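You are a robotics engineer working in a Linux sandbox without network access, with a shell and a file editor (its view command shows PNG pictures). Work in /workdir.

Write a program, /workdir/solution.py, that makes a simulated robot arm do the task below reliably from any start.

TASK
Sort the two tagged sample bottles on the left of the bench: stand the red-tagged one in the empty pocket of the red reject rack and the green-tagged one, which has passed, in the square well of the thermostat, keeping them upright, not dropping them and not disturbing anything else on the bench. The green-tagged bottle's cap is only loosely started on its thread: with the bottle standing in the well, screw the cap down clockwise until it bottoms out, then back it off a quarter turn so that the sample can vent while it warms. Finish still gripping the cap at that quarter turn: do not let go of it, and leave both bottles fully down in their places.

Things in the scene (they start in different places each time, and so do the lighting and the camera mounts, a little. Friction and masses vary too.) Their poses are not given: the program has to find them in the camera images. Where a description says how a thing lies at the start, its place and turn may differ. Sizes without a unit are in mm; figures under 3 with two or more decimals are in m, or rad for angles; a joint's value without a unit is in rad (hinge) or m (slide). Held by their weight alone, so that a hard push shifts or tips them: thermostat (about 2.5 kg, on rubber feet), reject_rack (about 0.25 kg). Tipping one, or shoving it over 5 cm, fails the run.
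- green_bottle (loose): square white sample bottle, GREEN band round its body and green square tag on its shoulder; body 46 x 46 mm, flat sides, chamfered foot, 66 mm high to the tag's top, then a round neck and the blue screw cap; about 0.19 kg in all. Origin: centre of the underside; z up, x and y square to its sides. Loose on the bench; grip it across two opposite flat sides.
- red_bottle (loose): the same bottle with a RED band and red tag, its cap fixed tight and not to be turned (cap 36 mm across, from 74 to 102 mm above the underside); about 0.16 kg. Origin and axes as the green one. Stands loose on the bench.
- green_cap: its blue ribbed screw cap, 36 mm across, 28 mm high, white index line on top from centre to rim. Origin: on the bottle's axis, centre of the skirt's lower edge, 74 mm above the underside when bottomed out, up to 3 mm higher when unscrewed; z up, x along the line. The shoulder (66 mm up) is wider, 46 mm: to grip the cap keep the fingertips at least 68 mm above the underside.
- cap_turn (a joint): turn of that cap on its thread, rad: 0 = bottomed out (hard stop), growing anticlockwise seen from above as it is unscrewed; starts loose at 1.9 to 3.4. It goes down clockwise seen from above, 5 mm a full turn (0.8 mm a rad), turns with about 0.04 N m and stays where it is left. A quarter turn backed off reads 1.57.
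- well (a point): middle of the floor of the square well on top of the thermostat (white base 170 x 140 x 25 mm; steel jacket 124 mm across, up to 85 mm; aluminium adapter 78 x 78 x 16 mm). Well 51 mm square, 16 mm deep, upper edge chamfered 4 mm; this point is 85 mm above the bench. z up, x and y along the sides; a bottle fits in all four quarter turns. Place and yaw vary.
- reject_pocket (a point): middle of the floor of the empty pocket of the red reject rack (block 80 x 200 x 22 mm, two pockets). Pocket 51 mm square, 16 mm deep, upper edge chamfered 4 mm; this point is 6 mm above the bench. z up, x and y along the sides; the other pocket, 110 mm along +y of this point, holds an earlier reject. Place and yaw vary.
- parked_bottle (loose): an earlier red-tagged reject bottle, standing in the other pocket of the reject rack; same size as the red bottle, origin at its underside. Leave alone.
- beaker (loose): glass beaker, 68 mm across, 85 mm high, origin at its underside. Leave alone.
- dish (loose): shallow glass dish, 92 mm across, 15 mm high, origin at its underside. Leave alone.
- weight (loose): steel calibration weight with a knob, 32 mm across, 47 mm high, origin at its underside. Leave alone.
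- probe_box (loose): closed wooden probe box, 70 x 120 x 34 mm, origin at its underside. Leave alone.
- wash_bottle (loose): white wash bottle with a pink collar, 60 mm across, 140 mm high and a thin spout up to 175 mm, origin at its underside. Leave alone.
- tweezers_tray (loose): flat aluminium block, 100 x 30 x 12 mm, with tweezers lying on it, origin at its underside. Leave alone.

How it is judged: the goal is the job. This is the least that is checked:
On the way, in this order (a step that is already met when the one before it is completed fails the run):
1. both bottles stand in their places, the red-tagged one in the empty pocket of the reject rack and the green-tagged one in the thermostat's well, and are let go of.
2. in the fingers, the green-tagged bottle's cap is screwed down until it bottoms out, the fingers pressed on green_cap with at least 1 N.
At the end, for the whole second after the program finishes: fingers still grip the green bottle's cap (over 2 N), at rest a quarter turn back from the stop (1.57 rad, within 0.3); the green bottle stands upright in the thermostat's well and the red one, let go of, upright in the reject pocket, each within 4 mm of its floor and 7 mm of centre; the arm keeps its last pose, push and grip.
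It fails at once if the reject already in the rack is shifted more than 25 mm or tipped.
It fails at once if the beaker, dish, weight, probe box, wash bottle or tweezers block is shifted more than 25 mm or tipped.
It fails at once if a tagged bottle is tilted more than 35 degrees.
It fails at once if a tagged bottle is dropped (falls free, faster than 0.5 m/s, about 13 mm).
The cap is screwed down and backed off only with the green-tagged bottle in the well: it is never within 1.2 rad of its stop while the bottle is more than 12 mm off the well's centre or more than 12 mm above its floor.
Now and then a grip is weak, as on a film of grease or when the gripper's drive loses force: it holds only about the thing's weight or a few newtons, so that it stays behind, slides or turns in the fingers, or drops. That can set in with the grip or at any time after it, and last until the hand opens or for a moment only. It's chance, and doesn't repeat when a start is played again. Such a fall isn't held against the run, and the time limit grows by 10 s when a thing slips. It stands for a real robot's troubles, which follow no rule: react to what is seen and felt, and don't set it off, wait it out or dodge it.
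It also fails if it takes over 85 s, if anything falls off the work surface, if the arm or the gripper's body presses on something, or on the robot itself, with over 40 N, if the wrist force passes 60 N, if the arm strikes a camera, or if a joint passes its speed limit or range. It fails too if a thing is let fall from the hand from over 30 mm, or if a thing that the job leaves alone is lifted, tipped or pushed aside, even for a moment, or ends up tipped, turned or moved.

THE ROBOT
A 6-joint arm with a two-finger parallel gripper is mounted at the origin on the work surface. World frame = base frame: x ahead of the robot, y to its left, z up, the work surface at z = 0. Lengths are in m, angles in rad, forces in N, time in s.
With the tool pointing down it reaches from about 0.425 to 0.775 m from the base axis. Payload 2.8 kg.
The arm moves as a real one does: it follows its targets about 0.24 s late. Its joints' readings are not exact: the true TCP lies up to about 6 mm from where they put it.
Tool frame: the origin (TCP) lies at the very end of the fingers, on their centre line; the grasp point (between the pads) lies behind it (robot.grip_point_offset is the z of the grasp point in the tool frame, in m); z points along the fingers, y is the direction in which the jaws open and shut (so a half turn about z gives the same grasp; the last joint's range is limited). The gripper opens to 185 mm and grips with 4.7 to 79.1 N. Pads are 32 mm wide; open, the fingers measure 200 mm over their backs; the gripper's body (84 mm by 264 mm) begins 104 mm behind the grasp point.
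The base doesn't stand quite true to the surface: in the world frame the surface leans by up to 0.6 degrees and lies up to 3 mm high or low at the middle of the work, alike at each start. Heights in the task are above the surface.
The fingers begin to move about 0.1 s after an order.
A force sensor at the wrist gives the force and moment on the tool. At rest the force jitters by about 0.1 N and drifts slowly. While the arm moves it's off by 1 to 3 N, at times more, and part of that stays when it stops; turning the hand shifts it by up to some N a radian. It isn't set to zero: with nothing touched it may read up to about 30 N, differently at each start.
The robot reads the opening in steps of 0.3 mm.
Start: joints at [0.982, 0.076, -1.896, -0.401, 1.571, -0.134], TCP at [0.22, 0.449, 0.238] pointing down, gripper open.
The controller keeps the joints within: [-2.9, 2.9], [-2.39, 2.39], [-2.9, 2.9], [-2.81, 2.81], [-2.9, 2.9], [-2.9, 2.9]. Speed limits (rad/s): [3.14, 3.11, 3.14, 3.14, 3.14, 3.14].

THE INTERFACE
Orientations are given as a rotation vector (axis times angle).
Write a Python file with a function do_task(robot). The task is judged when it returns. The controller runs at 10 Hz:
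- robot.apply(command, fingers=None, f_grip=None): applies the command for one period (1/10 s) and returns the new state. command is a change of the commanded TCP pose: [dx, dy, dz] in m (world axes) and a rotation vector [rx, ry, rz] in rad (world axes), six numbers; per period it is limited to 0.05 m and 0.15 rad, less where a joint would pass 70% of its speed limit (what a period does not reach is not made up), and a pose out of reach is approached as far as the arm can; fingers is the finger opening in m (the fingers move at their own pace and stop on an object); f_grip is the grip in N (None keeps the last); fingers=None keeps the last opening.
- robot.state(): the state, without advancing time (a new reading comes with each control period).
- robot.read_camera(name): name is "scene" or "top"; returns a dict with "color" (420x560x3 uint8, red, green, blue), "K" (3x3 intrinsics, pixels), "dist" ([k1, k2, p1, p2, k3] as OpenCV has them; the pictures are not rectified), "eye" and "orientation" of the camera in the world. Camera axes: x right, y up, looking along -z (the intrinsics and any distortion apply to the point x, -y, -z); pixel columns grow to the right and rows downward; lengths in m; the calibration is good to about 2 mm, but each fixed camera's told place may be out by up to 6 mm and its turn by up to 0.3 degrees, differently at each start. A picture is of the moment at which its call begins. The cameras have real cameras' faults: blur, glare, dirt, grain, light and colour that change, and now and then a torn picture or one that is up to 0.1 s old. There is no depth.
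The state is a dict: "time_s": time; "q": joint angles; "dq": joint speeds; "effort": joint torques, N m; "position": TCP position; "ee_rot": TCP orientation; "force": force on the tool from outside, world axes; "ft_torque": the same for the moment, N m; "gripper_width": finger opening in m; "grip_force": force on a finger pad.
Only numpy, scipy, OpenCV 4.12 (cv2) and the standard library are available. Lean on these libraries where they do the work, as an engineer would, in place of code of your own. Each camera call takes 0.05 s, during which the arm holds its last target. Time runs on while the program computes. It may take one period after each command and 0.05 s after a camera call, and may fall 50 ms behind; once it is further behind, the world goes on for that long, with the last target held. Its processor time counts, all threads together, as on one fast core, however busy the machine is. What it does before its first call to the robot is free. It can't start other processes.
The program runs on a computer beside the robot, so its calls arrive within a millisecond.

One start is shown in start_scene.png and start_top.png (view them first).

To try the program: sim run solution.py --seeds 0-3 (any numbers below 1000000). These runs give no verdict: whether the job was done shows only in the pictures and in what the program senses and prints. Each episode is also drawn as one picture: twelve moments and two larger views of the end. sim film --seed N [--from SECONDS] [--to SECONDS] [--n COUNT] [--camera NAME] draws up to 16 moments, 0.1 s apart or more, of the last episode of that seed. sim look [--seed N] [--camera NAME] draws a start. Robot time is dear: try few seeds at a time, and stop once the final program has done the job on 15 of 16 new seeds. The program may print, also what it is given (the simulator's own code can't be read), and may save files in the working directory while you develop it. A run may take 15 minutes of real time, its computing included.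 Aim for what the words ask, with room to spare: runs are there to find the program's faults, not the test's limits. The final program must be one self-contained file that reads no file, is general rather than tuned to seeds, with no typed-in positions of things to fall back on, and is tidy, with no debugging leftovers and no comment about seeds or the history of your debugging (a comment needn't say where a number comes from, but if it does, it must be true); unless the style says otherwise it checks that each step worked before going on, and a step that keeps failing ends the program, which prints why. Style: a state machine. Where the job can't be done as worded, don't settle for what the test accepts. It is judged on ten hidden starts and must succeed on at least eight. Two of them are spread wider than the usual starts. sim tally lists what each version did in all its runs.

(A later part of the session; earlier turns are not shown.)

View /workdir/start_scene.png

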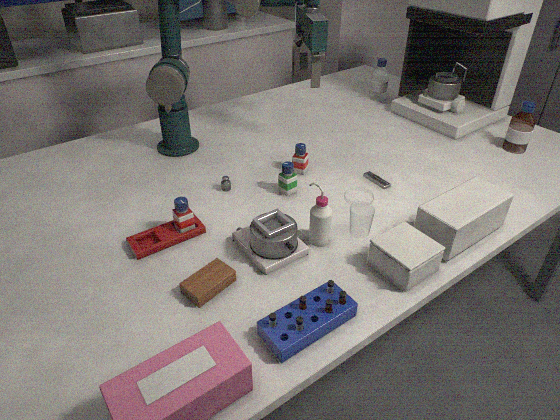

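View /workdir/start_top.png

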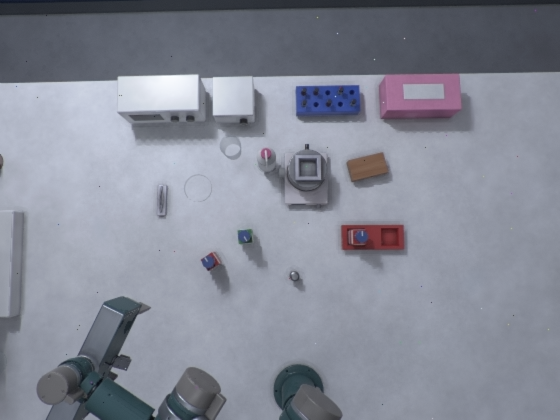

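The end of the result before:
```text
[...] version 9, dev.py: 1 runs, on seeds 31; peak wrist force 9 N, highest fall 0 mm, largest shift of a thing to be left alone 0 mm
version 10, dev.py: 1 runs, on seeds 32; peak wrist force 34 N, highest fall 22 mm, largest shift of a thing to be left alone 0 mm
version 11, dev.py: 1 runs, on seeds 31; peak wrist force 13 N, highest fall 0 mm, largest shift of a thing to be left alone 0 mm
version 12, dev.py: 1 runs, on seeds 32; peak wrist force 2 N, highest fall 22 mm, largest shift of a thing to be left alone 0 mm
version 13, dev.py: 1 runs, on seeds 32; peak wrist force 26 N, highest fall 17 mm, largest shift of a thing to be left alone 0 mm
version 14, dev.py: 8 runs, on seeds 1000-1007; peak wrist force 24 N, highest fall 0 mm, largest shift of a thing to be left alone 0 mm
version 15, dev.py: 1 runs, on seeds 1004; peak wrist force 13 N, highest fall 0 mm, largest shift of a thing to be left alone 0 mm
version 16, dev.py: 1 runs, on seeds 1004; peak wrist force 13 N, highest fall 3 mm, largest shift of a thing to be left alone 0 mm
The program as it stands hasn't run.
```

```bash
cd /workdir && sed -n 356,875p solution.py
```

```bash
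cd /workdir && sim run solution.py --seeds 2000-2003 | tee -a final.log
```

```text
EDGE_WIDTH = 1.4    # pixels
FEATURES = np.array([[0.1, 0.2, 0.04], [0.5, -0.42, -0.08], [-0.17, -0.33, 0.5]])  # favours hue over shade


def coverage(corners, pixels):
    """Share of each pixel that a face covers; none if it is turned away."""
    edges = np.concatenate([corners[1:], corners[:1]]) - corners
    if corners[:, 0] @ edges[:, 1] - corners[:, 1] @ edges[:, 0] > -1e-6:
        return np.zeros(pixels.shape[1])
    normals = edges[:, ::-1] * [1, -1] / (np.hypot(edges[:, :1], edges[:, 1:]) * EDGE_WIDTH + 1e-9)
    inside = np.clip(normals @ pixels - np.sum(normals * corners, 1)[:, None] + 0.5, 0, 1)
    if len(corners) == 4:
        return np.maximum(inside[0] + inside[2] - 1, 0) * np.maximum(inside[1] + inside[3] - 1, 0)
    return inside.min(0)


class Patch:
    """The pixels round a model, compared with that model in whatever colours suit best.

    Faces of one material are drawn towards a common colour. What the model leaves
    free is explained by a gradient and, if given, a picture of the empty scene.
    """

    def __init__(self, view, region, backdrop=None, margin=3):
        self.cam, image = view
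        corners = self.cam.project(np.vstack([face for layer in region for _, face in layer]))
        hull = cv2.convexHull(np.round(corners).astype(np.int32))
        mask = cv2.fillConvexPoly(np.zeros(image.shape[:2], np.uint8), hull, 1)
        rows, columns = np.nonzero(cv2.polylines(mask, [hull], True, 1, 2 * margin))
        if len(rows) < 30:
            raise Failure("a thing is outside a camera's view")
        self.pixels = np.array([columns, rows], float)
        self.values = image[rows, columns] @ FEATURES.T
        self.weights = np.ones(len(rows))
        self.ground = np.vstack([self.weights, (self.pixels - self.pixels.mean(1, keepdims=True)) / 10])
        if backdrop is not None:
            self.ground = np.vstack([self.ground, FEATURES @ backdrop[rows, columns].T / 50])

    def residual(self, layers):
        materials, faces = zip(*(item for layer in layers for item in layer))
        outlines = np.split(self.cam.project(np.vstack(faces)), np.cumsum([len(f) for f in faces])[:-1])
        cover = np.array([coverage(corners, self.pixels) for corners in outlines])
        free = np.ones(len(self.weights))
        for layer in np.split(cover, np.cumsum([len(layer) for layer in layers])[:-1])[::-1]:
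            total = layer.sum(0)
            layer *= free / np.maximum(total, 1)
            free = free * np.maximum(1 - total, 0)

        basis = np.vstack([cover, free * self.ground])
        self.materials, self.areas = np.array(materials), cover.sum(1)
        alike = self.materials[:, None] == self.materials
        spread = np.zeros((len(basis), len(basis)))
        spread[:len(faces), :len(faces)] = np.eye(len(faces)) - alike / alike.sum(0)
        weighted = basis * self.weights ** 2
        self.colours = np.linalg.solve(weighted @ basis.T + 2 * spread + 1e-4 * np.eye(len(basis)),
                                       weighted @ self.values)
        self.errors = self.values - basis.T @ self.colours
        return np.vstack([self.errors * self.weights[:, None], np.sqrt(2) * spread @ self.colours]).ravel()

    def cost(self, layers):
        return np.sum(self.residual(layers) ** 2)

    def discount_outliers(self, layers):
        self.residual(layers)
        size = np.linalg.norm(self.errors, axis=1)
        self.weights = 1 / np.hypot(1, size / (4 * np.median(size) + 1))

    def colour(self, material):
        """RGB of a material in the last comparison."""
        share = (self.areas + 1e-6) * (self.materials == material)
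        return np.linalg.solve(FEATURES, share @ self.colours[:len(share)] / share.sum())

    def shows(self, material, colour):
        """Whether the last comparison found this colour on a part of a bottle."""
        return tint(self.colour(material) / np.maximum(self.colour("white"), 10), colour) > 0.04

    def shows_bottle(self, colour):
        return self.shows("tag", colour) and self.shows("cap", "blue")


def fit(view, model, start, scale, scans=(), region=None, backdrop=None, margin=3):
    """Parameters with which model(parameters) explains the picture best, and the patch.

    Each scan is a list of offsets of which the best is taken before the fine fit.
    """
    region = region or model
    best, scale = np.array(start, float), np.array(scale)
    for offsets in scans:
        patch = Patch(view, region(best), backdrop, margin + 3)
        best = min((best + offset for offset in offsets), key=lambda p: patch.cost(model(p)))
    for robust in (False, True):
        patch = Patch(view, region(best), backdrop, margin)
        if robust:
            patch.discount_outliers(model(best))

        def residual(step):
            return np.r_[patch.residual(model(best + step * scale)), 0.3 * step]

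        best = best + scale * least_squares(
            residual, np.zeros(len(best)), lambda step: approx_fprime(step, residual, 0.1),
            method="lm", ftol=2e-3, xtol=1e-2, max_nfev=10, x_scale=1.0).x
    patch.residual(model(best))
    return best, patch


def shifts(cam, point, along, across, size):
    """Offsets of the first two of `size` parameters, along and across the line of sight."""
    sight = bearing(point - cam.eye)
    return [np.pad((a * heading(sight) + b * heading(sight + QUARTER))[:2], (0, size - 2))
            for a in along for b in across]


def locate(view, model, point, yaw, search=0.0, any_yaw=False, backdrop=None):
    """Fit model(cam, point, yaw) at the point's height. Returns point, yaw and patch."""
    cam, scans = view[0], []
    if search:
        steps = np.linspace(-search, search, 5)
        scans.append(shifts(cam, point, steps, 0.7 * steps, 3))
    if any_yaw:
        scans.append([(0, 0, a) for a in np.arange(6) * QUARTER / 6])
    p, patch = fit(view, lambda p: model(cam, np.r_[p[:2], point[2]], p[2]), [*point[:2], yaw],
                   [0.001, 0.001, 0.02], scans, backdrop=backdrop)
    return np.r_[p[:2], point[2]], p[2], patch


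def read_index_line(view, layers, base, turn):
    """Direction of the line on the cap of a fitted bottle, or None if it cannot be made out."""
    cap_top = seated_model(view[0], base, 0.0, turn)[-1:]
    patch = Patch(view, cap_top, margin=1)
    plain = patch.cost(layers)
    directions = np.radians(np.arange(0, 360, 10))
    gains = np.zeros(len(directions))
    for i, direction in enumerate(directions):
        cost = patch.cost(layers + index_line_model(base, turn, direction))
        if patch.colour("line").sum() > patch.colour("cap").sum():
            gains[i] = max(plain - cost, 0.0)
    gains -= np.maximum(np.roll(gains, 4), np.roll(gains, -4))      # a narrow line, not a lit side
    best = directions[np.argmax(gains)]
    rival = gains[np.abs(wrap(directions - best)) > 0.9].max()
    if gains.max() <= max(2 * rival, 0.05 * plain):
        return None

    def model(p):
        lined = layers + index_line_model(base, turn, p[2])
        return [[(material, face + [p[0], p[1], 0]) for material, face in layer] for layer in lined]

    return fit(view, model, [0, 0, best], [0.001, 0.001, 0.1], region=lambda p: cap_top, margin=2)[0][2]


# ---------------------------------------------------------------- the arm

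class Arm:
    """The hand points straight down throughout; a pose is (x, y, z, yaw)."""

    def __init__(self, robot):
        self.robot = robot
        self.state = robot.state()
        self.target = np.r_[self.state["position"], 0.0]
        self.target[3] = wrap(self.yaw)
        self.holding = False
        self.zero_force, self.zero_moment = self.state["force"], self.state["ft_torque"]

    @property
    def position(self):
        return self.state["position"]

    @property
    def yaw(self):
        x_axis = Rotation.from_rotvec(self.state["ee_rot"]).apply([1, 0, 0])
        return self.target[3] + wrap(bearing(x_axis) - self.target[3])

    @property
    def opening(self):
        return self.state["gripper_width"]

    @property
    def force(self):
        return self.state["force"] - self.zero_force

    @property
    def twist(self):
        return self.state["ft_torque"][2]

    def grips(self, width):
        return abs(self.opening - width) < 0.002 and self.state["grip_force"] > GRIP_FORCE / 2

    def wrist_angle(self, point, yaw):
        """The last joint's angle, roughly, if the hand stood over the point at this yaw."""
        return self.state["q"][5] + bearing(point) - bearing(self.position) - (yaw - self.yaw)

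    def nearest_yaw(self, point, yaw):
        """Of the equivalent grasps, the one that is soonest reached."""
        options = self.yaw + wrap(yaw - self.yaw, np.pi) + np.array([0, -np.pi, np.pi])
        options = [a for a in options if abs(self.wrist_angle(point, a)) < WRIST_RANGE]
        return min(options, key=lambda a: abs(a - self.yaw))

    def step(self, shift=(0, 0, 0), turn=0.0, **hand):
        self.state = self.robot.apply([*shift, 0.0, 0.0, turn], **hand)
        self.target = self.target + np.r_[shift, turn]
        if self.holding and self.opening < BODY - 0.004:
            raise Slipped

    def wait(self, periods):
        for _ in range(periods):
            self.step()

    def settle(self):
        for _ in range(8):
            self.step()
            if np.abs(self.state["dq"]).max() < 0.015:
                return

    def arrive(self):
        """Settle in free air, and note it if the arm could not go all the way."""
        self.settle()
        if np.linalg.norm(self.position - self.target[:3]) > 0.006:
            self.target[:3] = self.position

    def tare(self):
        readings = []
        for _ in range(2):
            self.step()
            readings.append([self.state["force"], self.state["ft_torque"]])
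        self.zero_force, self.zero_moment = np.mean(readings, 0)

    def relax(self):
        """Take the target back to where the hand is, which ends any push."""
        self.step(np.clip(self.position - self.target[:3], -0.025, 0.025))

    def move(self, point, yaw=None, speed=0.28, guard=None, **hand):
        """Go smoothly along an arc round the base. False if stopped by a force over `guard`."""
        def polar(p, angle):
            return np.array([span(p), bearing(p), p[2], angle])

        start = polar(self.target, self.target[3])
        change = polar(point, self.target[3] if yaw is None else yaw) - start
        length = np.linalg.norm(change[:3] * [1, start[0] + change[0] / 2, 1])
        turn = max(abs(change[3]) / 0.9, abs(change[3] - change[1]) / 1.2)
        duration = max(length / speed, np.sqrt(length / 0.25), turn)
        for u in np.linspace(0, 1, int(duration / PERIOD) + 3)[1:]:
            radius, azimuth, z, angle = start + change * u * u * (3 - 2 * u)
            self.step(radius * heading(azimuth) + z * UP - self.target[:3], angle - self.target[3], **hand)
            if guard and np.linalg.norm(self.force) > guard:
                self.relax()
                return False
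        return True

    def rise(self, z, **options):
        if z > self.target[2] + 0.001:
            self.move(np.r_[self.target[:2], z], **options)

    def open(self, width):
        self.holding = False
        self.step(fingers=width, f_grip=GRIP_FORCE)
        self.wait(3)

    def close(self, width):
        """Close gently on a thing of this width. True if it is firmly held."""
        for opening in np.arange(self.opening, width - 0.008, -0.009)[1:]:
            self.step(fingers=opening, f_grip=GRIP_FORCE)
        self.step(fingers=0.0)
        for _ in range(6):
            self.step()
            if self.grips(width):
                return True
        return False

    def give(self, slack):
        """A sideways step that gives way to any force over `slack`."""
        side = self.force * [1, 1, 0]
        size = span(side)
        return side / max(size, 1e-6) * min(0.00012 * max(size - slack, 0), 0.0006)

    def lower_until_touch(self, expected, limit):
        """Lower the hand, slowly near the expected height, until it is borne up. False at the limit."""
        self.tare()
        while self.target[2] > limit:
            drop = 0.001 if self.target[2] > expected + 0.001 else 0.0004
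            self.step(self.give(0.8) - drop * UP)
            if self.force[2] > 3.5:
                self.relax()
                return True
        return False

    def touch_side(self, below):
        """Direction from the hand's axis to a touch this far below the fingertips."""
        moment = self.state["ft_torque"] - self.zero_moment
        return np.cross(UP, moment) - (SENSOR_LEVER + below) * self.force * [1, 1, 0]


# ---------------------------------------------------------------- the job

@dataclass
class Socket:
    floor: np.ndarray           # as the cameras see it
    yaw: float
    reach: np.ndarray           # the same point as the arm's joints count it
    reach_checked: bool = False


@dataclass
class Bottle:
    colour: str
    turn: float                 # how far its cap is taken to be unscrewed
    base: np.ndarray
    yaw: float
    socket: Socket

    def model(self, cam, base, yaw):
        return bottle_model(cam, base, yaw, self.turn)

    def seated(self, cam, base, yaw):
        return seated_model(cam, base, yaw, self.turn)


@dataclass
class Hold:
    """How a bottle sits in the hand."""
    hang: float                 # underside below the fingertips, as the joints count it
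    seen_hang: float            # the same in the pictures
    forward: float = 0.0        # the underside's offset along the pads' width
    lean: float = 0.0           # turn about the axis through both pads


class Job:
    """Each state is a method that does one step, checks it and returns the next state.

    A state whose step went wrong returns the state to recover in and the trouble.
    """

    MAX_VISITS = 5

    def __init__(self, robot):
        self.robot = robot
        self.arm = Arm(robot)
        self.home = self.arm.target.copy()
        self.cameras = {}
        self.todo = []
        self.backdrop = self.parked = self.wash_bottle = self.obstacles = None
        self.hold = self.stop_direction = None
        self.cap_turn = LOOSE_TURNS[1]
        self.eased = 0.0
        self.cap_redone = False

    def run(self):
        state, visits = self.survey, Counter()
        reason = None
        while state:
            key = (state.__name__, len(self.todo))
            visits[key] += 1
            if visits[key] > self.MAX_VISITS:
                raise Failure(f"'{state.__name__}' keeps failing; last trouble: {reason}")
            try:
                outcome = state()
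            except Slipped:
                outcome = self.rescue, "the bottle slipped from the grip"
            state, trouble = outcome if isinstance(outcome, tuple) else (outcome, None)
            if trouble:
                reason = trouble
                self.report(f"{key[0]}: {trouble}")

    def report(self, text):
        print(f"{self.arm.state['time_s']:5.1f} s  {text}")

    @property
    def bottle(self):
        return self.todo[0]

    # ---- looking

    def look(self, name="scene", frames=3):
        """Camera and picture; the median of several frames hides grain and torn frames."""
        shots = [self.robot.read_camera(name) for _ in range(frames)]
        cam = self.cameras.setdefault(name, Camera(shots[0]))
        return cam, np.sort([shot["color"] for shot in shots], axis=0)[frames // 2].astype(np.float32)

    def facing(self, point):
        """The yaw at which the scene camera looks straight through between the fingers."""
        return bearing(point) + wrap(bearing(point - self.cameras["scene"].eye) - bearing(point), np.pi)

    def look_at_fingers(self):
        """How far the open fingers are seen, sideways, from where the joints put them."""
        arm, view = self.arm, self.look()
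        cam, tcp, yaw = view[0], arm.position + TIP_RISE * UP, arm.yaw

        def model(p, length=0.12):
            return with_fingers(cam, [], tcp + np.r_[p, 0.0], yaw, arm.opening, length)

        scan = shifts(cam, tcp, [-0.008, 0, 0.008], np.linspace(-0.008, 0.008, 5), 2)
        offset, _ = fit(view, model, [0, 0], [0.001] * 2, [scan], lambda p: model(p, 0.06), self.backdrop)
        return np.r_[offset, 0.0] if span(offset) < 0.014 else np.zeros(3)

    def look_at_hold(self, gauge=False):
        """Where the held bottle's underside is seen, or None. Notes any slide in the fingers.

        With `gauge`, for a hand turned aside, also measures its offset and lean along the pads.
        """
        arm, hold, bottle = self.arm, self.hold, self.bottle
        view = self.look()
        cam, tcp, yaw = view[0], arm.position, arm.yaw
        in_socket = tcp[2] - hold.hang < bottle.socket.floor[2] + SOCKET_DEPTH / 2
        shape = bottle.seated if in_socket else bottle.model

        def underside(p):
            return np.r_[p[:2], tcp[2] - p[2]] + heading(yaw) * (p[3] if gauge else hold.forward)

        def model(p, length=0.12):
            base = underside(p)
            lean = Rotation.from_rotvec(heading(yaw + QUARTER) * (p[4] if gauge else hold.lean)).as_matrix()
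            held = [[(material, base + (face - base) @ lean.T) for material, face in layer]
                    for layer in shape(cam, base, yaw)]
            return with_fingers(cam, held, np.r_[p[:2], tcp[2]], yaw, BODY, length)

        size = 5 if gauge else 3
        start = np.r_[(tcp + bottle.socket.floor - bottle.socket.reach)[:2], hold.seen_hang, 0, 0][:size]
        slides = [np.eye(size)[2] * s for s in np.arange(-0.006, 0.031, 0.006)]
        scans = [[a + b for a in shifts(cam, tcp, [-0.006, 0, 0.006], [0], size) for b in slides]]
        if gauge:
            places = shifts(cam, tcp, np.linspace(-0.014, 0.014, 5), np.linspace(-0.01, 0.01, 5), size)
            leans = [(0, 0, 0, -0.05 * a, a) for a in np.linspace(-0.3, 0.3, 5)]
            scans = [places, *scans, leans]
        scale = [0.001, 0.001, 0.001, 0.001, 0.02][:size]
        p, patch = fit(view, model, start, scale, scans, lambda p: model(p, 0.06), self.backdrop)
        if not patch.shows("tag", bottle.colour):
            return None

        slide = p[2] - hold.seen_hang
        if abs(slide) > (0.003 if gauge else 0.006):
            hold.hang += slide
            hold.seen_hang = p[2]
        if gauge:
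            hold.seen_hang, hold.forward, hold.lean = p[2:]
        return cam.slide(underside(p), tcp[2] - hold.hang)

    def held_base(self):
        """The held bottle's underside as the joints count it."""
        return self.arm.position + heading(self.arm.yaw) * self.hold.forward - self.hold.hang * UP

    def note_socket(self, seen):
        """Update where the arm must go to meet the socket, from the held bottle's seen place."""
        socket = self.bottle.socket
        socket.reach[:2] = (self.held_base() + socket.floor - seen)[:2]
        socket.reach_checked = True

    def over_socket(self, gap, yaw):
        """The fingertips' place with the held bottle centred at a gap above the rim."""
        lift = SOCKET_DEPTH + gap + self.hold.hang
        return self.bottle.socket.reach - heading(yaw) * self.hold.forward + lift * UP

    def look_at_seat(self, view):
        """Base and yaw of the bottle if it is seen standing on its socket's floor, else None."""
        bottle, socket = self.bottle, self.bottle.socket
        base, yaw, patch = locate(view, bottle.seated, socket.floor, socket.yaw, 0.008, backdrop=self.backdrop)
        square = abs(wrap(yaw - socket.yaw, QUARTER)) < 0.25
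        centred = span(base - socket.floor) < 0.006
        return (base, yaw) if patch.shows_bottle(bottle.colour) and square and centred else None

    # ---- planning

    def pick_yaw(self):
        """Across whichever pair of sides leaves fingers and hand the most room."""
        bottle = self.bottle
        others = self.obstacles + [(other.base, 0.033) for other in self.todo[1:]]

        def room(yaw):
            fingers, hand = oblong(yaw, PAD_WIDTH, PICK_OPENING + 0.025), oblong(yaw, 0.084, 0.264)
            gaps = [fingers(*(centre[:2] - bottle.base[:2])) - radius for centre, radius in others]
            gaps.append(hand(*(self.wash_bottle - bottle.base[:2])) - SPOUT_REACH)
            return min(*gaps, 0.04) - 0.002 * abs(yaw - self.arm.yaw)

        return max((self.arm.nearest_yaw(bottle.base, bottle.yaw + a) for a in (0, QUARTER)), key=room)

    def travel(self, point, yaw, extra=0.0, **hand):
        """Rise, then cross to above the point, higher if the way passes the wash bottle."""
        here, wash = self.arm.target, self.wash_bottle
        radii, azimuths = np.linspace([span(here), bearing(here)], [span(point), bearing(point)], 30).T
        passing = min(span(r * heading(a)[:2] - wash) for r, a in zip(radii, azimuths))
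        height = TRAVEL_HEIGHT if passing > SPOUT_REACH + 0.07 else SPOUT_TOP + 0.07
        z = max(height + extra, point[2])
        self.arm.rise(z)
        self.arm.move(np.r_[point[:2], z], yaw, **hand)

    # ---- states: finding things

    def survey(self):
        self.cameras = {}
        views = {name: self.look(name, 5) for name in ("top", "scene")}
        rack_score, pocket_xy, rack_yaw = spot_rack(views["top"])
        well_score, well_xy, well_yaw = spot_well(views["top"])
        if rack_score < 0.08 or well_score < 0.45:
            return self.survey, "the reject rack or the thermostat is not to be seen"
        self.parked = pocket_xy + heading(rack_yaw + QUARTER)[:2] * POCKET_PITCH
        turns = {"red": 0.0, "green": np.mean(LOOSE_TURNS)}
        things = {"pocket": (rack_model, on_bench(pocket_xy, POCKET_FLOOR), rack_yaw)}
        for colour, turn in turns.items():
            score, xy = spot_bottle(views, colour, 0.0, self.parked)
            if score < 0.04:
                return self.survey, f"the {colour}-tagged bottle is not to be seen"
            things[colour] = (lambda *pose, turn=turn: bottle_model(*pose, turn), on_bench(xy), 0.0)
        things["well"] = (well_model, on_bench(well_xy, WELL_FLOOR), well_yaw)

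        seen, yaws, offset = {"top": [], "scene": []}, {}, np.zeros(3)
        for name, (model, point, yaw) in things.items():
            point, top_yaw, _ = locate(views["top"], model, point, yaw, any_yaw=name in turns)
            seen["top"].append(point)
            search = 0.016 if name == "pocket" else 0.01
            point, yaw, _ = locate(views["scene"], model, point + offset, top_yaw, search)
            seen["scene"].append(point)
            difference = wrap(yaw - top_yaw, QUARTER)
            yaws[name] = top_yaw + (difference / 2 if abs(difference) < 0.1 else 0.0)
            offset = np.median(np.subtract(seen["scene"], seen["top"]), 0)

        self.cameras, points, disagreement = reconcile(self.cameras, seen)
        if disagreement > 1.5:
            return self.survey, "the two cameras disagree"
        points = dict(zip(things, points))
        self.todo = [Bottle(colour, turns[colour], points[colour], yaws[colour],
                            Socket(points[place], yaws[place], points[place].copy()))
                     for colour, place in (("red", "pocket"), ("green", "well"))]
        top = self.cameras["top"], views["top"][1]
```

```text
seed 2000: ran (56.43 s, 3.33 s of it while the program computed)
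  peaks (forces smoothed over 0.04 s; joint_speed as a share of its limit): {'wrist_N': 11.96, 'joint_speed': 0.51}
  printed:
     11.5 s  lift: the grip does not bear the bottle
     24.2 s  the red-tagged bottle stands in its place
     43.7 s  the green-tagged bottle stands in its place
     51.2 s  the cap has bottomed out after 2.46 rad
     54.7 s  the index line shows the cap 1.64 rad back from its stop
     55.1 s  done
seed 2001: ran (59.19 s, 3.69 s of it while the program computed)
  peaks (forces smoothed over 0.04 s; joint_speed as a share of its limit): {'wrist_N': 10.72, 'joint_speed': 0.39}
  printed:
     22.9 s  the red-tagged bottle stands in its place
     41.8 s  the green-tagged bottle stands in its place
     52.7 s  the cap has bottomed out after 3.35 rad
     57.3 s  the index line shows the cap 1.59 rad back from its stop
     57.9 s  done
seed 2002: ran (56.28 s, 3.38 s of it while the program computed)
  peaks (forces smoothed over 0.04 s; joint_speed as a share of its limit): {'wrist_N': 16.49, 'joint_speed': 0.37}
  printed:
     21.3 s  the red-tagged bottle stands in its place
     41.1 s  the green-tagged bottle stands in its place
     51.0 s  the cap has bottomed out after 3.32 rad
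     54.5 s  the index line shows the cap 1.58 rad back from its stop
     55.0 s  done
seed 2003: ran (56.14 s, 2.74 s of it while the program computed)
  peaks (forces smoothed over 0.04 s; joint_speed as a share of its limit): {'wrist_N': 10.68, 'joint_speed': 0.39}
  printed:
     20.8 s  the red-tagged bottle stands in its place
     40.2 s  the green-tagged bottle stands in its place
     50.8 s  the cap has bottomed out after 3.25 rad
     54.3 s  the index line shows the cap 1.59 rad back from its stop
     54.8 s  done
seed 2000 drawn, picture: /workdir/pics/film_53_2000.png
seed 2001 drawn, picture: /workdir/pics/film_53_2001.png
seed 2002 drawn, picture: /workdir/pics/film_53_2002.png
seed 2003 drawn, picture: /workdir/pics/film_53_2003.png
4 run
```

View /workdir/pics/film_53_2000.png

```bash
cd /workdir && sim run solution.py --seeds 2004-2009 | tee -a final.log
```

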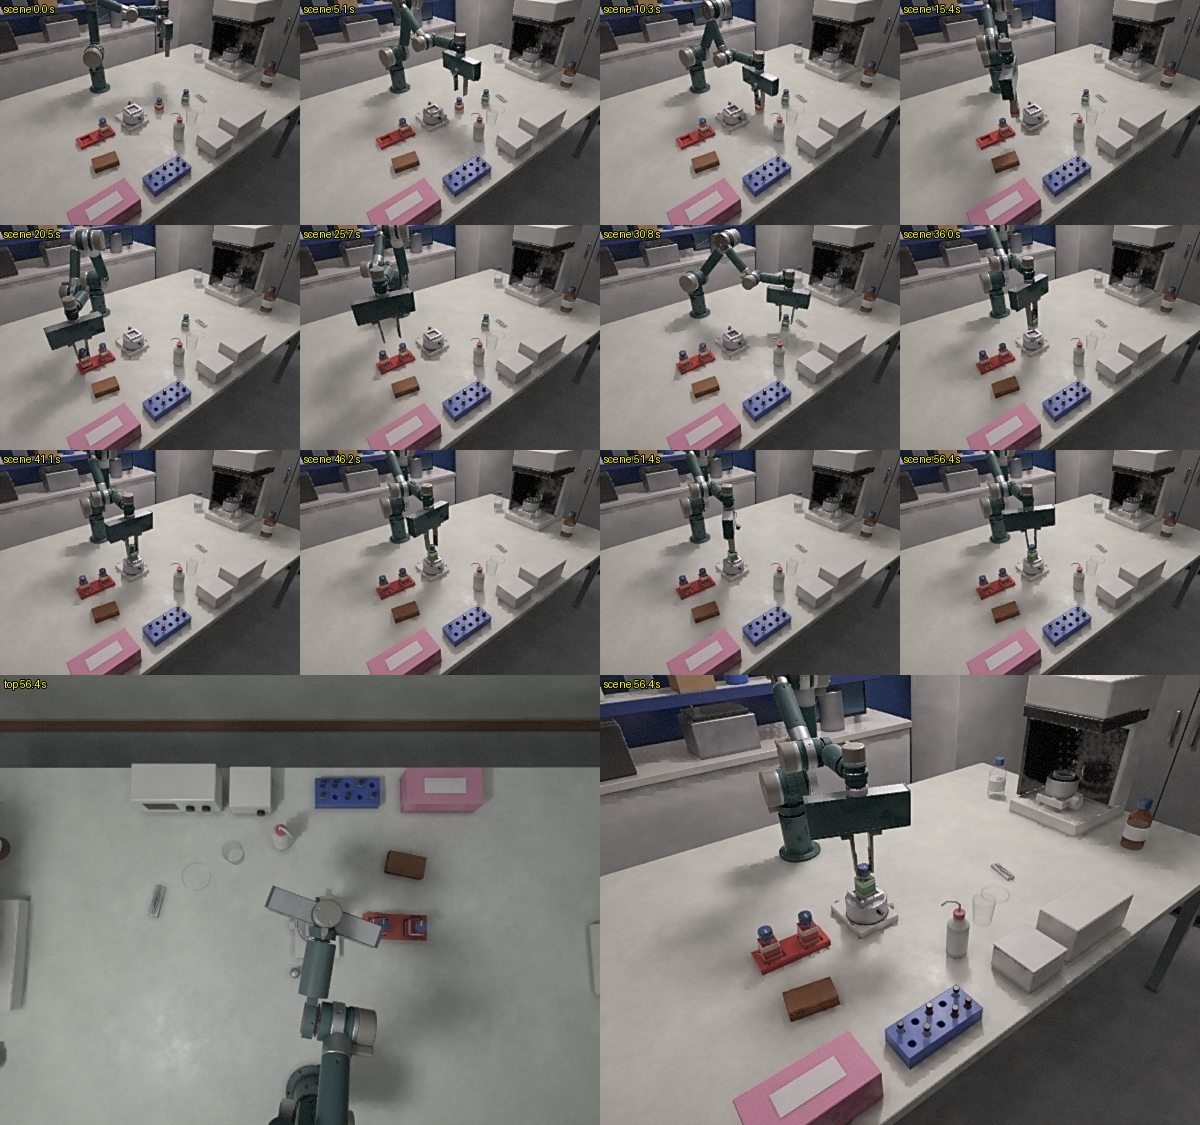

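```text
seed 2004: ran (51.88 s, 2.77 s of it while the program computed)
  peaks (forces smoothed over 0.04 s; joint_speed as a share of its limit): {'wrist_N': 12.93, 'joint_speed': 0.45}
  printed:
     21.1 s  the red-tagged bottle stands in its place
     39.1 s  the green-tagged bottle stands in its place
     46.6 s  the cap has bottomed out after 2.49 rad
     50.1 s  the index line shows the cap 1.75 rad back from its stop
     50.6 s  done
seed 2005: ran (57.88 s, 3.27 s of it while the program computed)
  peaks (forces smoothed over 0.04 s; joint_speed as a share of its limit): {'wrist_N': 12.46, 'joint_speed': 0.39}
  printed:
     21.9 s  the red-tagged bottle stands in its place
     42.6 s  the green-tagged bottle stands in its place
     52.4 s  the cap has bottomed out after 2.89 rad
     55.9 s  the index line shows the cap 1.56 rad back from its stop
     56.6 s  done
seed 2006: ran (54.77 s, 2.57 s of it while the program computed)
  peaks (forces smoothed over 0.04 s; joint_speed as a share of its limit): {'wrist_N': 13.24, 'joint_speed': 0.5}
  printed:
     21.1 s  the red-tagged bottle stands in its place
     40.7 s  the green-tagged bottle stands in its place
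     49.5 s  the cap has bottomed out after 2.99 rad
     53.0 s  the index line cannot be read; the quarter turn rests on the wrist's angle alone
     53.5 s  done
seed 2007: ran (55.59 s, 2.29 s of it while the program computed)
  peaks (forces smoothed over 0.04 s; joint_speed as a share of its limit): {'wrist_N': 15.31, 'joint_speed': 0.4}
  printed:
     20.6 s  the red-tagged bottle stands in its place
     39.5 s  the green-tagged bottle stands in its place
     50.2 s  the cap has bottomed out after 3.26 rad
     53.7 s  the index line shows the cap 1.60 rad back from its stop
     54.3 s  done
seed 2008: ran (56.51 s, 2.91 s of it while the program computed)
  peaks (forces smoothed over 0.04 s; joint_speed as a share of its limit): {'wrist_N': 10.67, 'joint_speed': 0.36}
  printed:
     22.5 s  the red-tagged bottle stands in its place
     42.8 s  the green-tagged bottle stands in its place
     50.1 s  the cap has bottomed out after 2.15 rad
     54.7 s  the index line shows the cap 1.52 rad back from its stop
     55.2 s  done
seed 2009: ran (55.52 s, 2.92 s of it while the program computed)
  peaks (forces smoothed over 0.04 s; joint_speed as a share of its limit): {'wrist_N': 14.14, 'joint_speed': 0.34}
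  printed:
     21.5 s  the red-tagged bottle stands in its place
     41.4 s  the green-tagged bottle stands in its place
     50.2 s  the cap has bottomed out after 2.82 rad
     53.7 s  the index line shows the cap 1.63 rad back from its stop
     54.2 s  done
seed 2004 drawn, picture: /workdir/pics/film_59_2004.png
seed 2005 drawn, picture: /workdir/pics/film_59_2005.png
seed 2006 drawn, picture: /workdir/pics/film_59_2006.png
seed 2007 drawn, picture: /workdir/pics/film_59_2007.png
seed 2008 drawn, picture: /workdir/pics/film_59_2008.png
seed 2009 drawn, picture: /workdir/pics/film_59_2009.png
6 run
```

```bash
cd /workdir && sim run solution.py --seeds 2010-2015 | tee -a final.log; sim tally | tail -3
```

View /workdir/pics/film_59_2006.png

```text
seed 2010: ran (55.93 s, 3.02 s of it while the program computed)
  peaks (forces smoothed over 0.04 s; joint_speed as a share of its limit): {'wrist_N': 10.31, 'joint_speed': 0.35}
  printed:
     20.7 s  the red-tagged bottle stands in its place
     39.8 s  the green-tagged bottle stands in its place
     49.3 s  the cap has bottomed out after 3.14 rad
     54.1 s  the index line shows the cap 1.72 rad back from its stop
     54.6 s  done
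seed 2011: ran (51.48 s, 1.97 s of it while the program computed)
  peaks (forces smoothed over 0.04 s; joint_speed as a share of its limit): {'wrist_N': 13.91, 'joint_speed': 0.33}
  printed:
     20.1 s  the red-tagged bottle stands in its place
     39.0 s  the green-tagged bottle stands in its place
     46.2 s  the cap has bottomed out after 2.25 rad
     49.7 s  the index line shows the cap 1.65 rad back from its stop
     50.2 s  done
seed 2012: ran (56.54 s, 3.24 s of it while the program computed)
  peaks (forces smoothed over 0.04 s; joint_speed as a share of its limit): {'wrist_N': 11.02, 'joint_speed': 0.33}
  printed:
     23.0 s  the red-tagged bottle stands in its place
     41.6 s  the green-tagged bottle stands in its place
     50.2 s  the cap has bottomed out after 2.78 rad
     54.7 s  the index line shows the cap 1.56 rad back from its stop
     55.2 s  done
seed 2013: ran (55.53 s, 3.32 s of it while the program computed)
  peaks (forces smoothed over 0.04 s; joint_speed as a share of its limit): {'wrist_N': 16.29, 'joint_speed': 0.39}
  printed:
     20.9 s  the red-tagged bottle stands in its place
     41.2 s  the green-tagged bottle stands in its place
     50.2 s  the cap has bottomed out after 2.61 rad
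     53.7 s  the index line shows the cap 1.51 rad back from its stop
     54.2 s  done
seed 2014: ran (55.69 s, 2.29 s of it while the program computed)
  peaks (forces smoothed over 0.04 s; joint_speed as a share of its limit): {'wrist_N': 16.21, 'joint_speed': 0.33}
  printed:
     20.6 s  the red-tagged bottle stands in its place
     40.8 s  the green-tagged bottle stands in its place
     49.1 s  the cap has bottomed out after 2.87 rad
     53.8 s  the index line shows the cap 1.56 rad back from its stop
     54.4 s  done
seed 2015: ran (58.5 s, 3.1 s of it while the program computed)
  peaks (forces smoothed over 0.04 s; joint_speed as a share of its limit): {'wrist_N': 13.05, 'joint_speed': 0.39}
  printed:
     21.8 s  the red-tagged bottle stands in its place
     42.6 s  the green-tagged bottle stands in its place
     53.1 s  the cap has bottomed out after 3.20 rad
     56.6 s  the index line shows the cap 1.50 rad back from its stop
     57.2 s  done
seed 2010 drawn, picture: /workdir/pics/film_65_2010.png
seed 2011 drawn, picture: /workdir/pics/film_65_2011.png
seed 2012 drawn, picture: /workdir/pics/film_65_2012.png
seed 2013 drawn, picture: /workdir/pics/film_65_2013.png
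seed 2014 drawn, picture: /workdir/pics/film_65_2014.png
seed 2015 drawn, picture: /workdir/pics/film_65_2015.png
6 run
version 15, dev.py: 1 runs, on seeds 1004; peak wrist force 13 N, highest fall 0 mm, largest shift of a thing to be left alone 0 mm
version 16, dev.py: 1 runs, on seeds 1004; peak wrist force 13 N, highest fall 3 mm, largest shift of a thing to be left alone 0 mm
version 17, solution.py as it stands: 16 runs, on seeds 2000-2015; peak wrist force 16 N, highest fall 0 mm, largest shift of a thing to be left alone 0 mm
```

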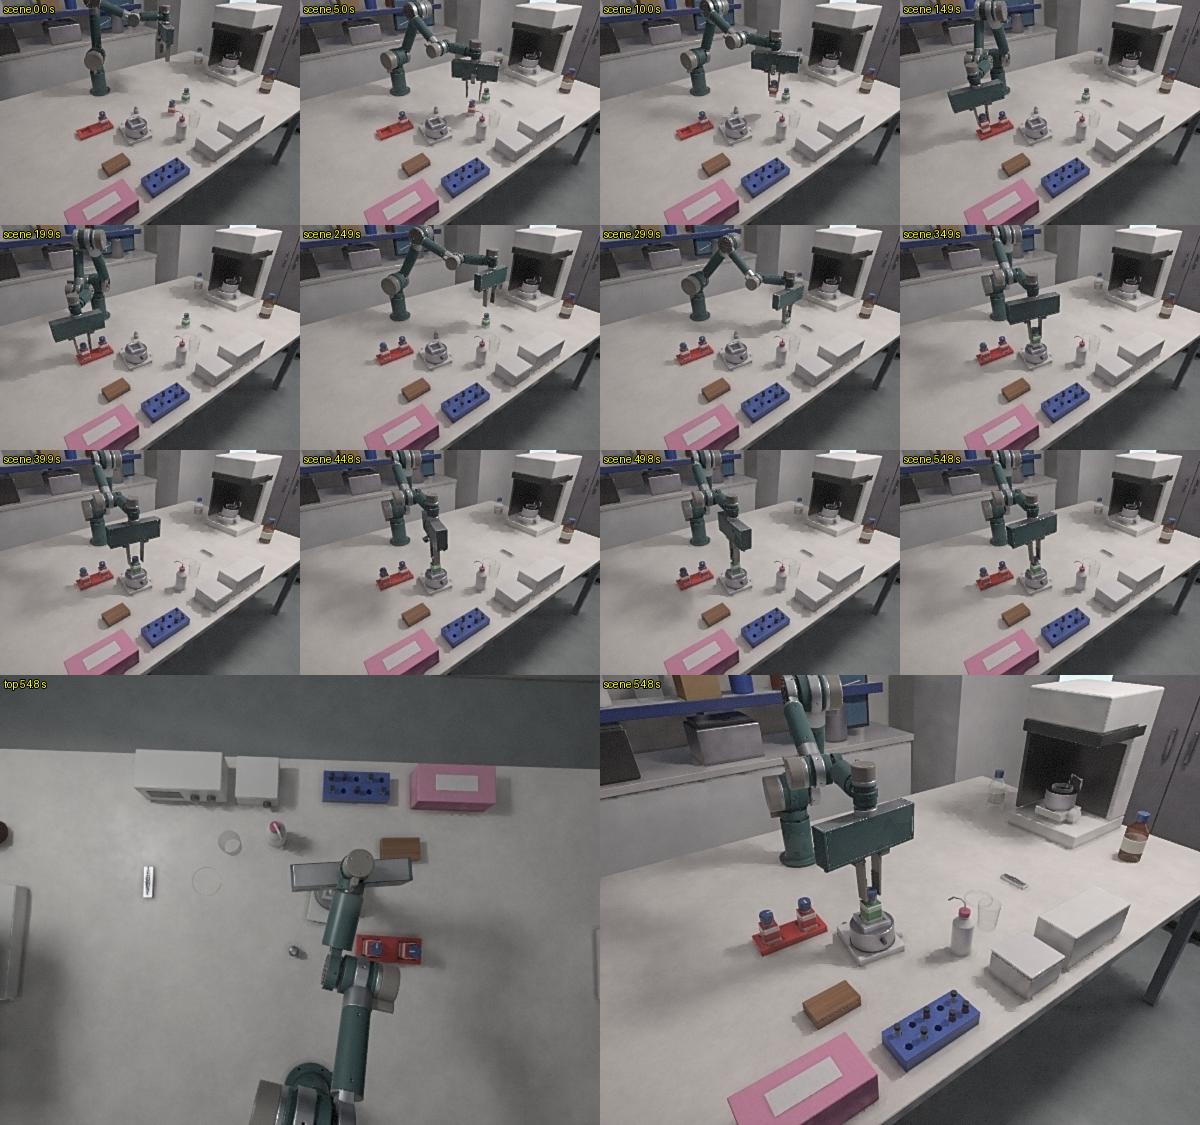

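```bash
cd /workdir && python3 - <<'P'
import cv2,glob,numpy as np
T=[]
for s in range(2000,2016):
    im=cv2.imread(sorted(glob.glob(f'pics/film_*_{s}.png'))[-1])
    c=cv2.resize(im[800:1030,710:1010],None,fx=1.3,fy=1.3,interpolation=cv2.INTER_CUBIC)
    cv2.putText(c,str(s),(4,18),0,0.6,(0,255,255),2);T.append(c)
cv2.imwrite('pics/ends.png',np.vstack([np.hstack(T[i:i+4]) for i in range(0,16,4)]))
P
awk 'length>120' solution.py; grep -n -i -E 'seed|debug|todo:|open\(.*["'"'"']|pickle' solution.py; python3 - <<'P'
import ast,re
s=open('/workdir/solution.py').read();t=ast.parse(s)
n=[x.name for x in ast.walk(t) if isinstance(x,(ast.FunctionDef,ast.ClassDef))]+re.findall(r'\b[A-Z_]{3,}\b',s)
print([x for x in set(n) if len(re.findall(r'\b'+x+r'\b',s))<2])
P
```

View /workdir/pics/ends.png

```text
['INTER_AREA', 'do_task', 'TM_CCOEFF_NORMED', 'RGB', 'INTER_LINEAR']
```

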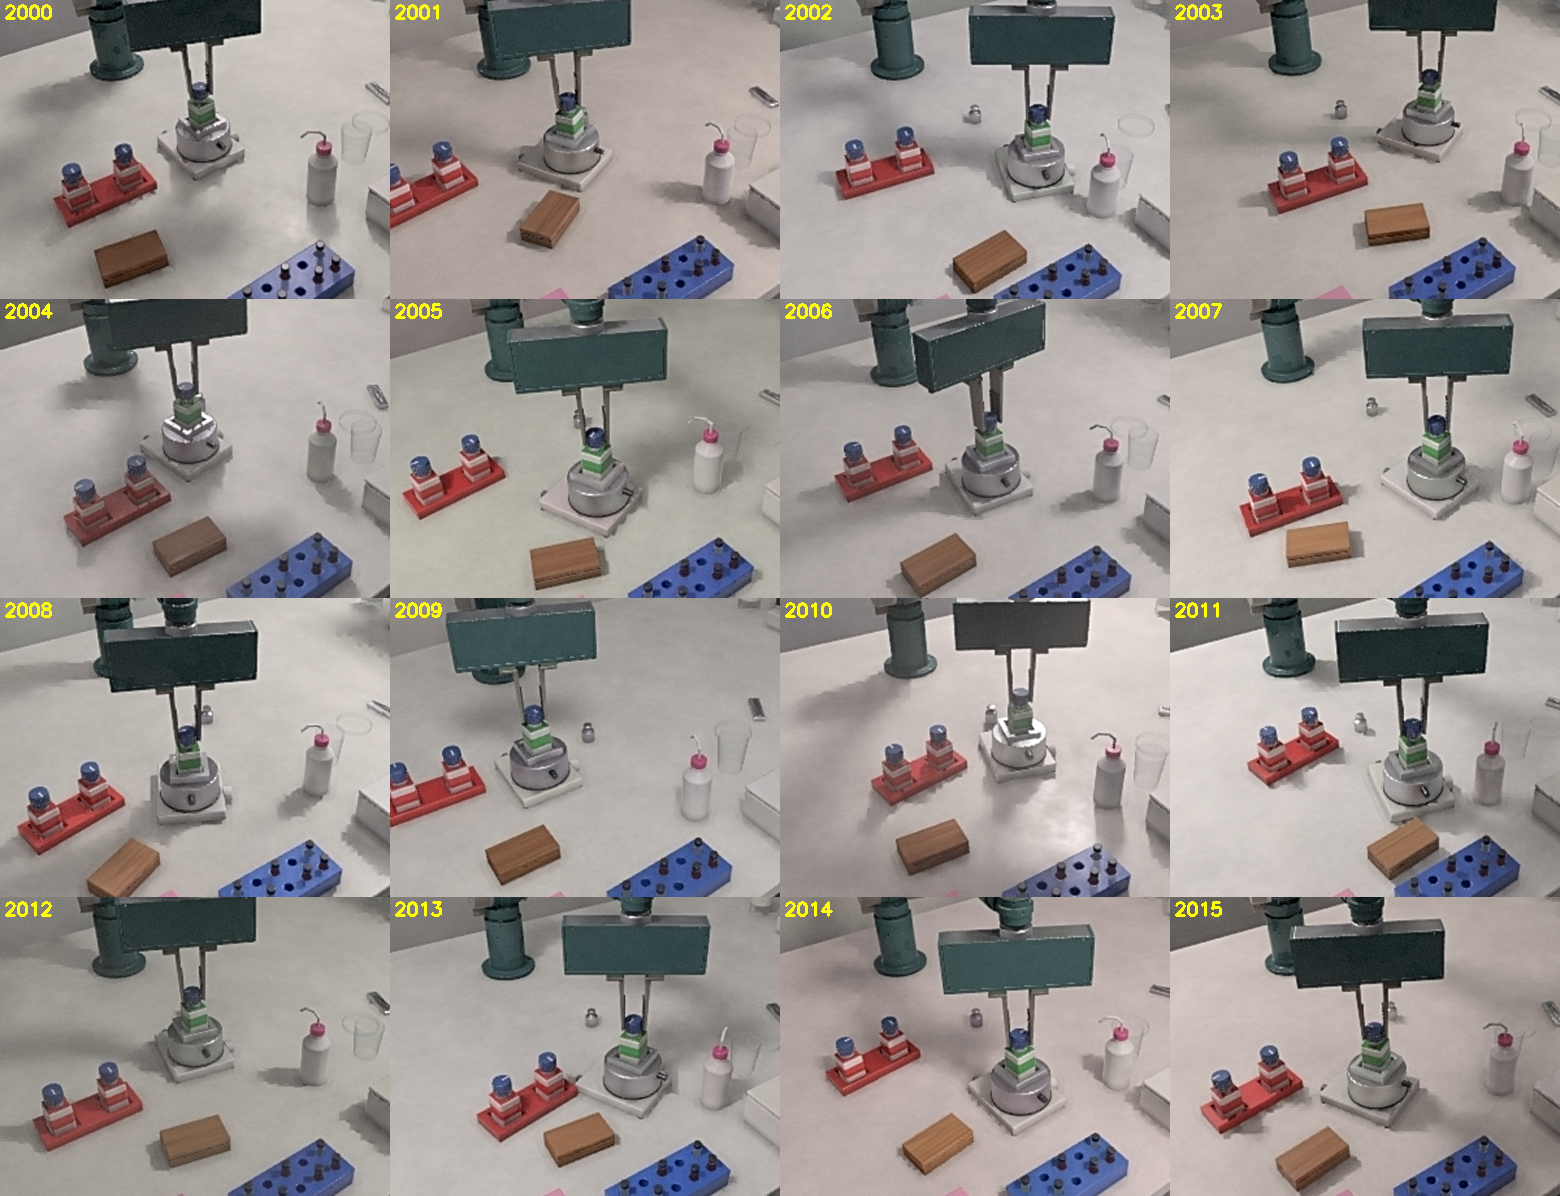

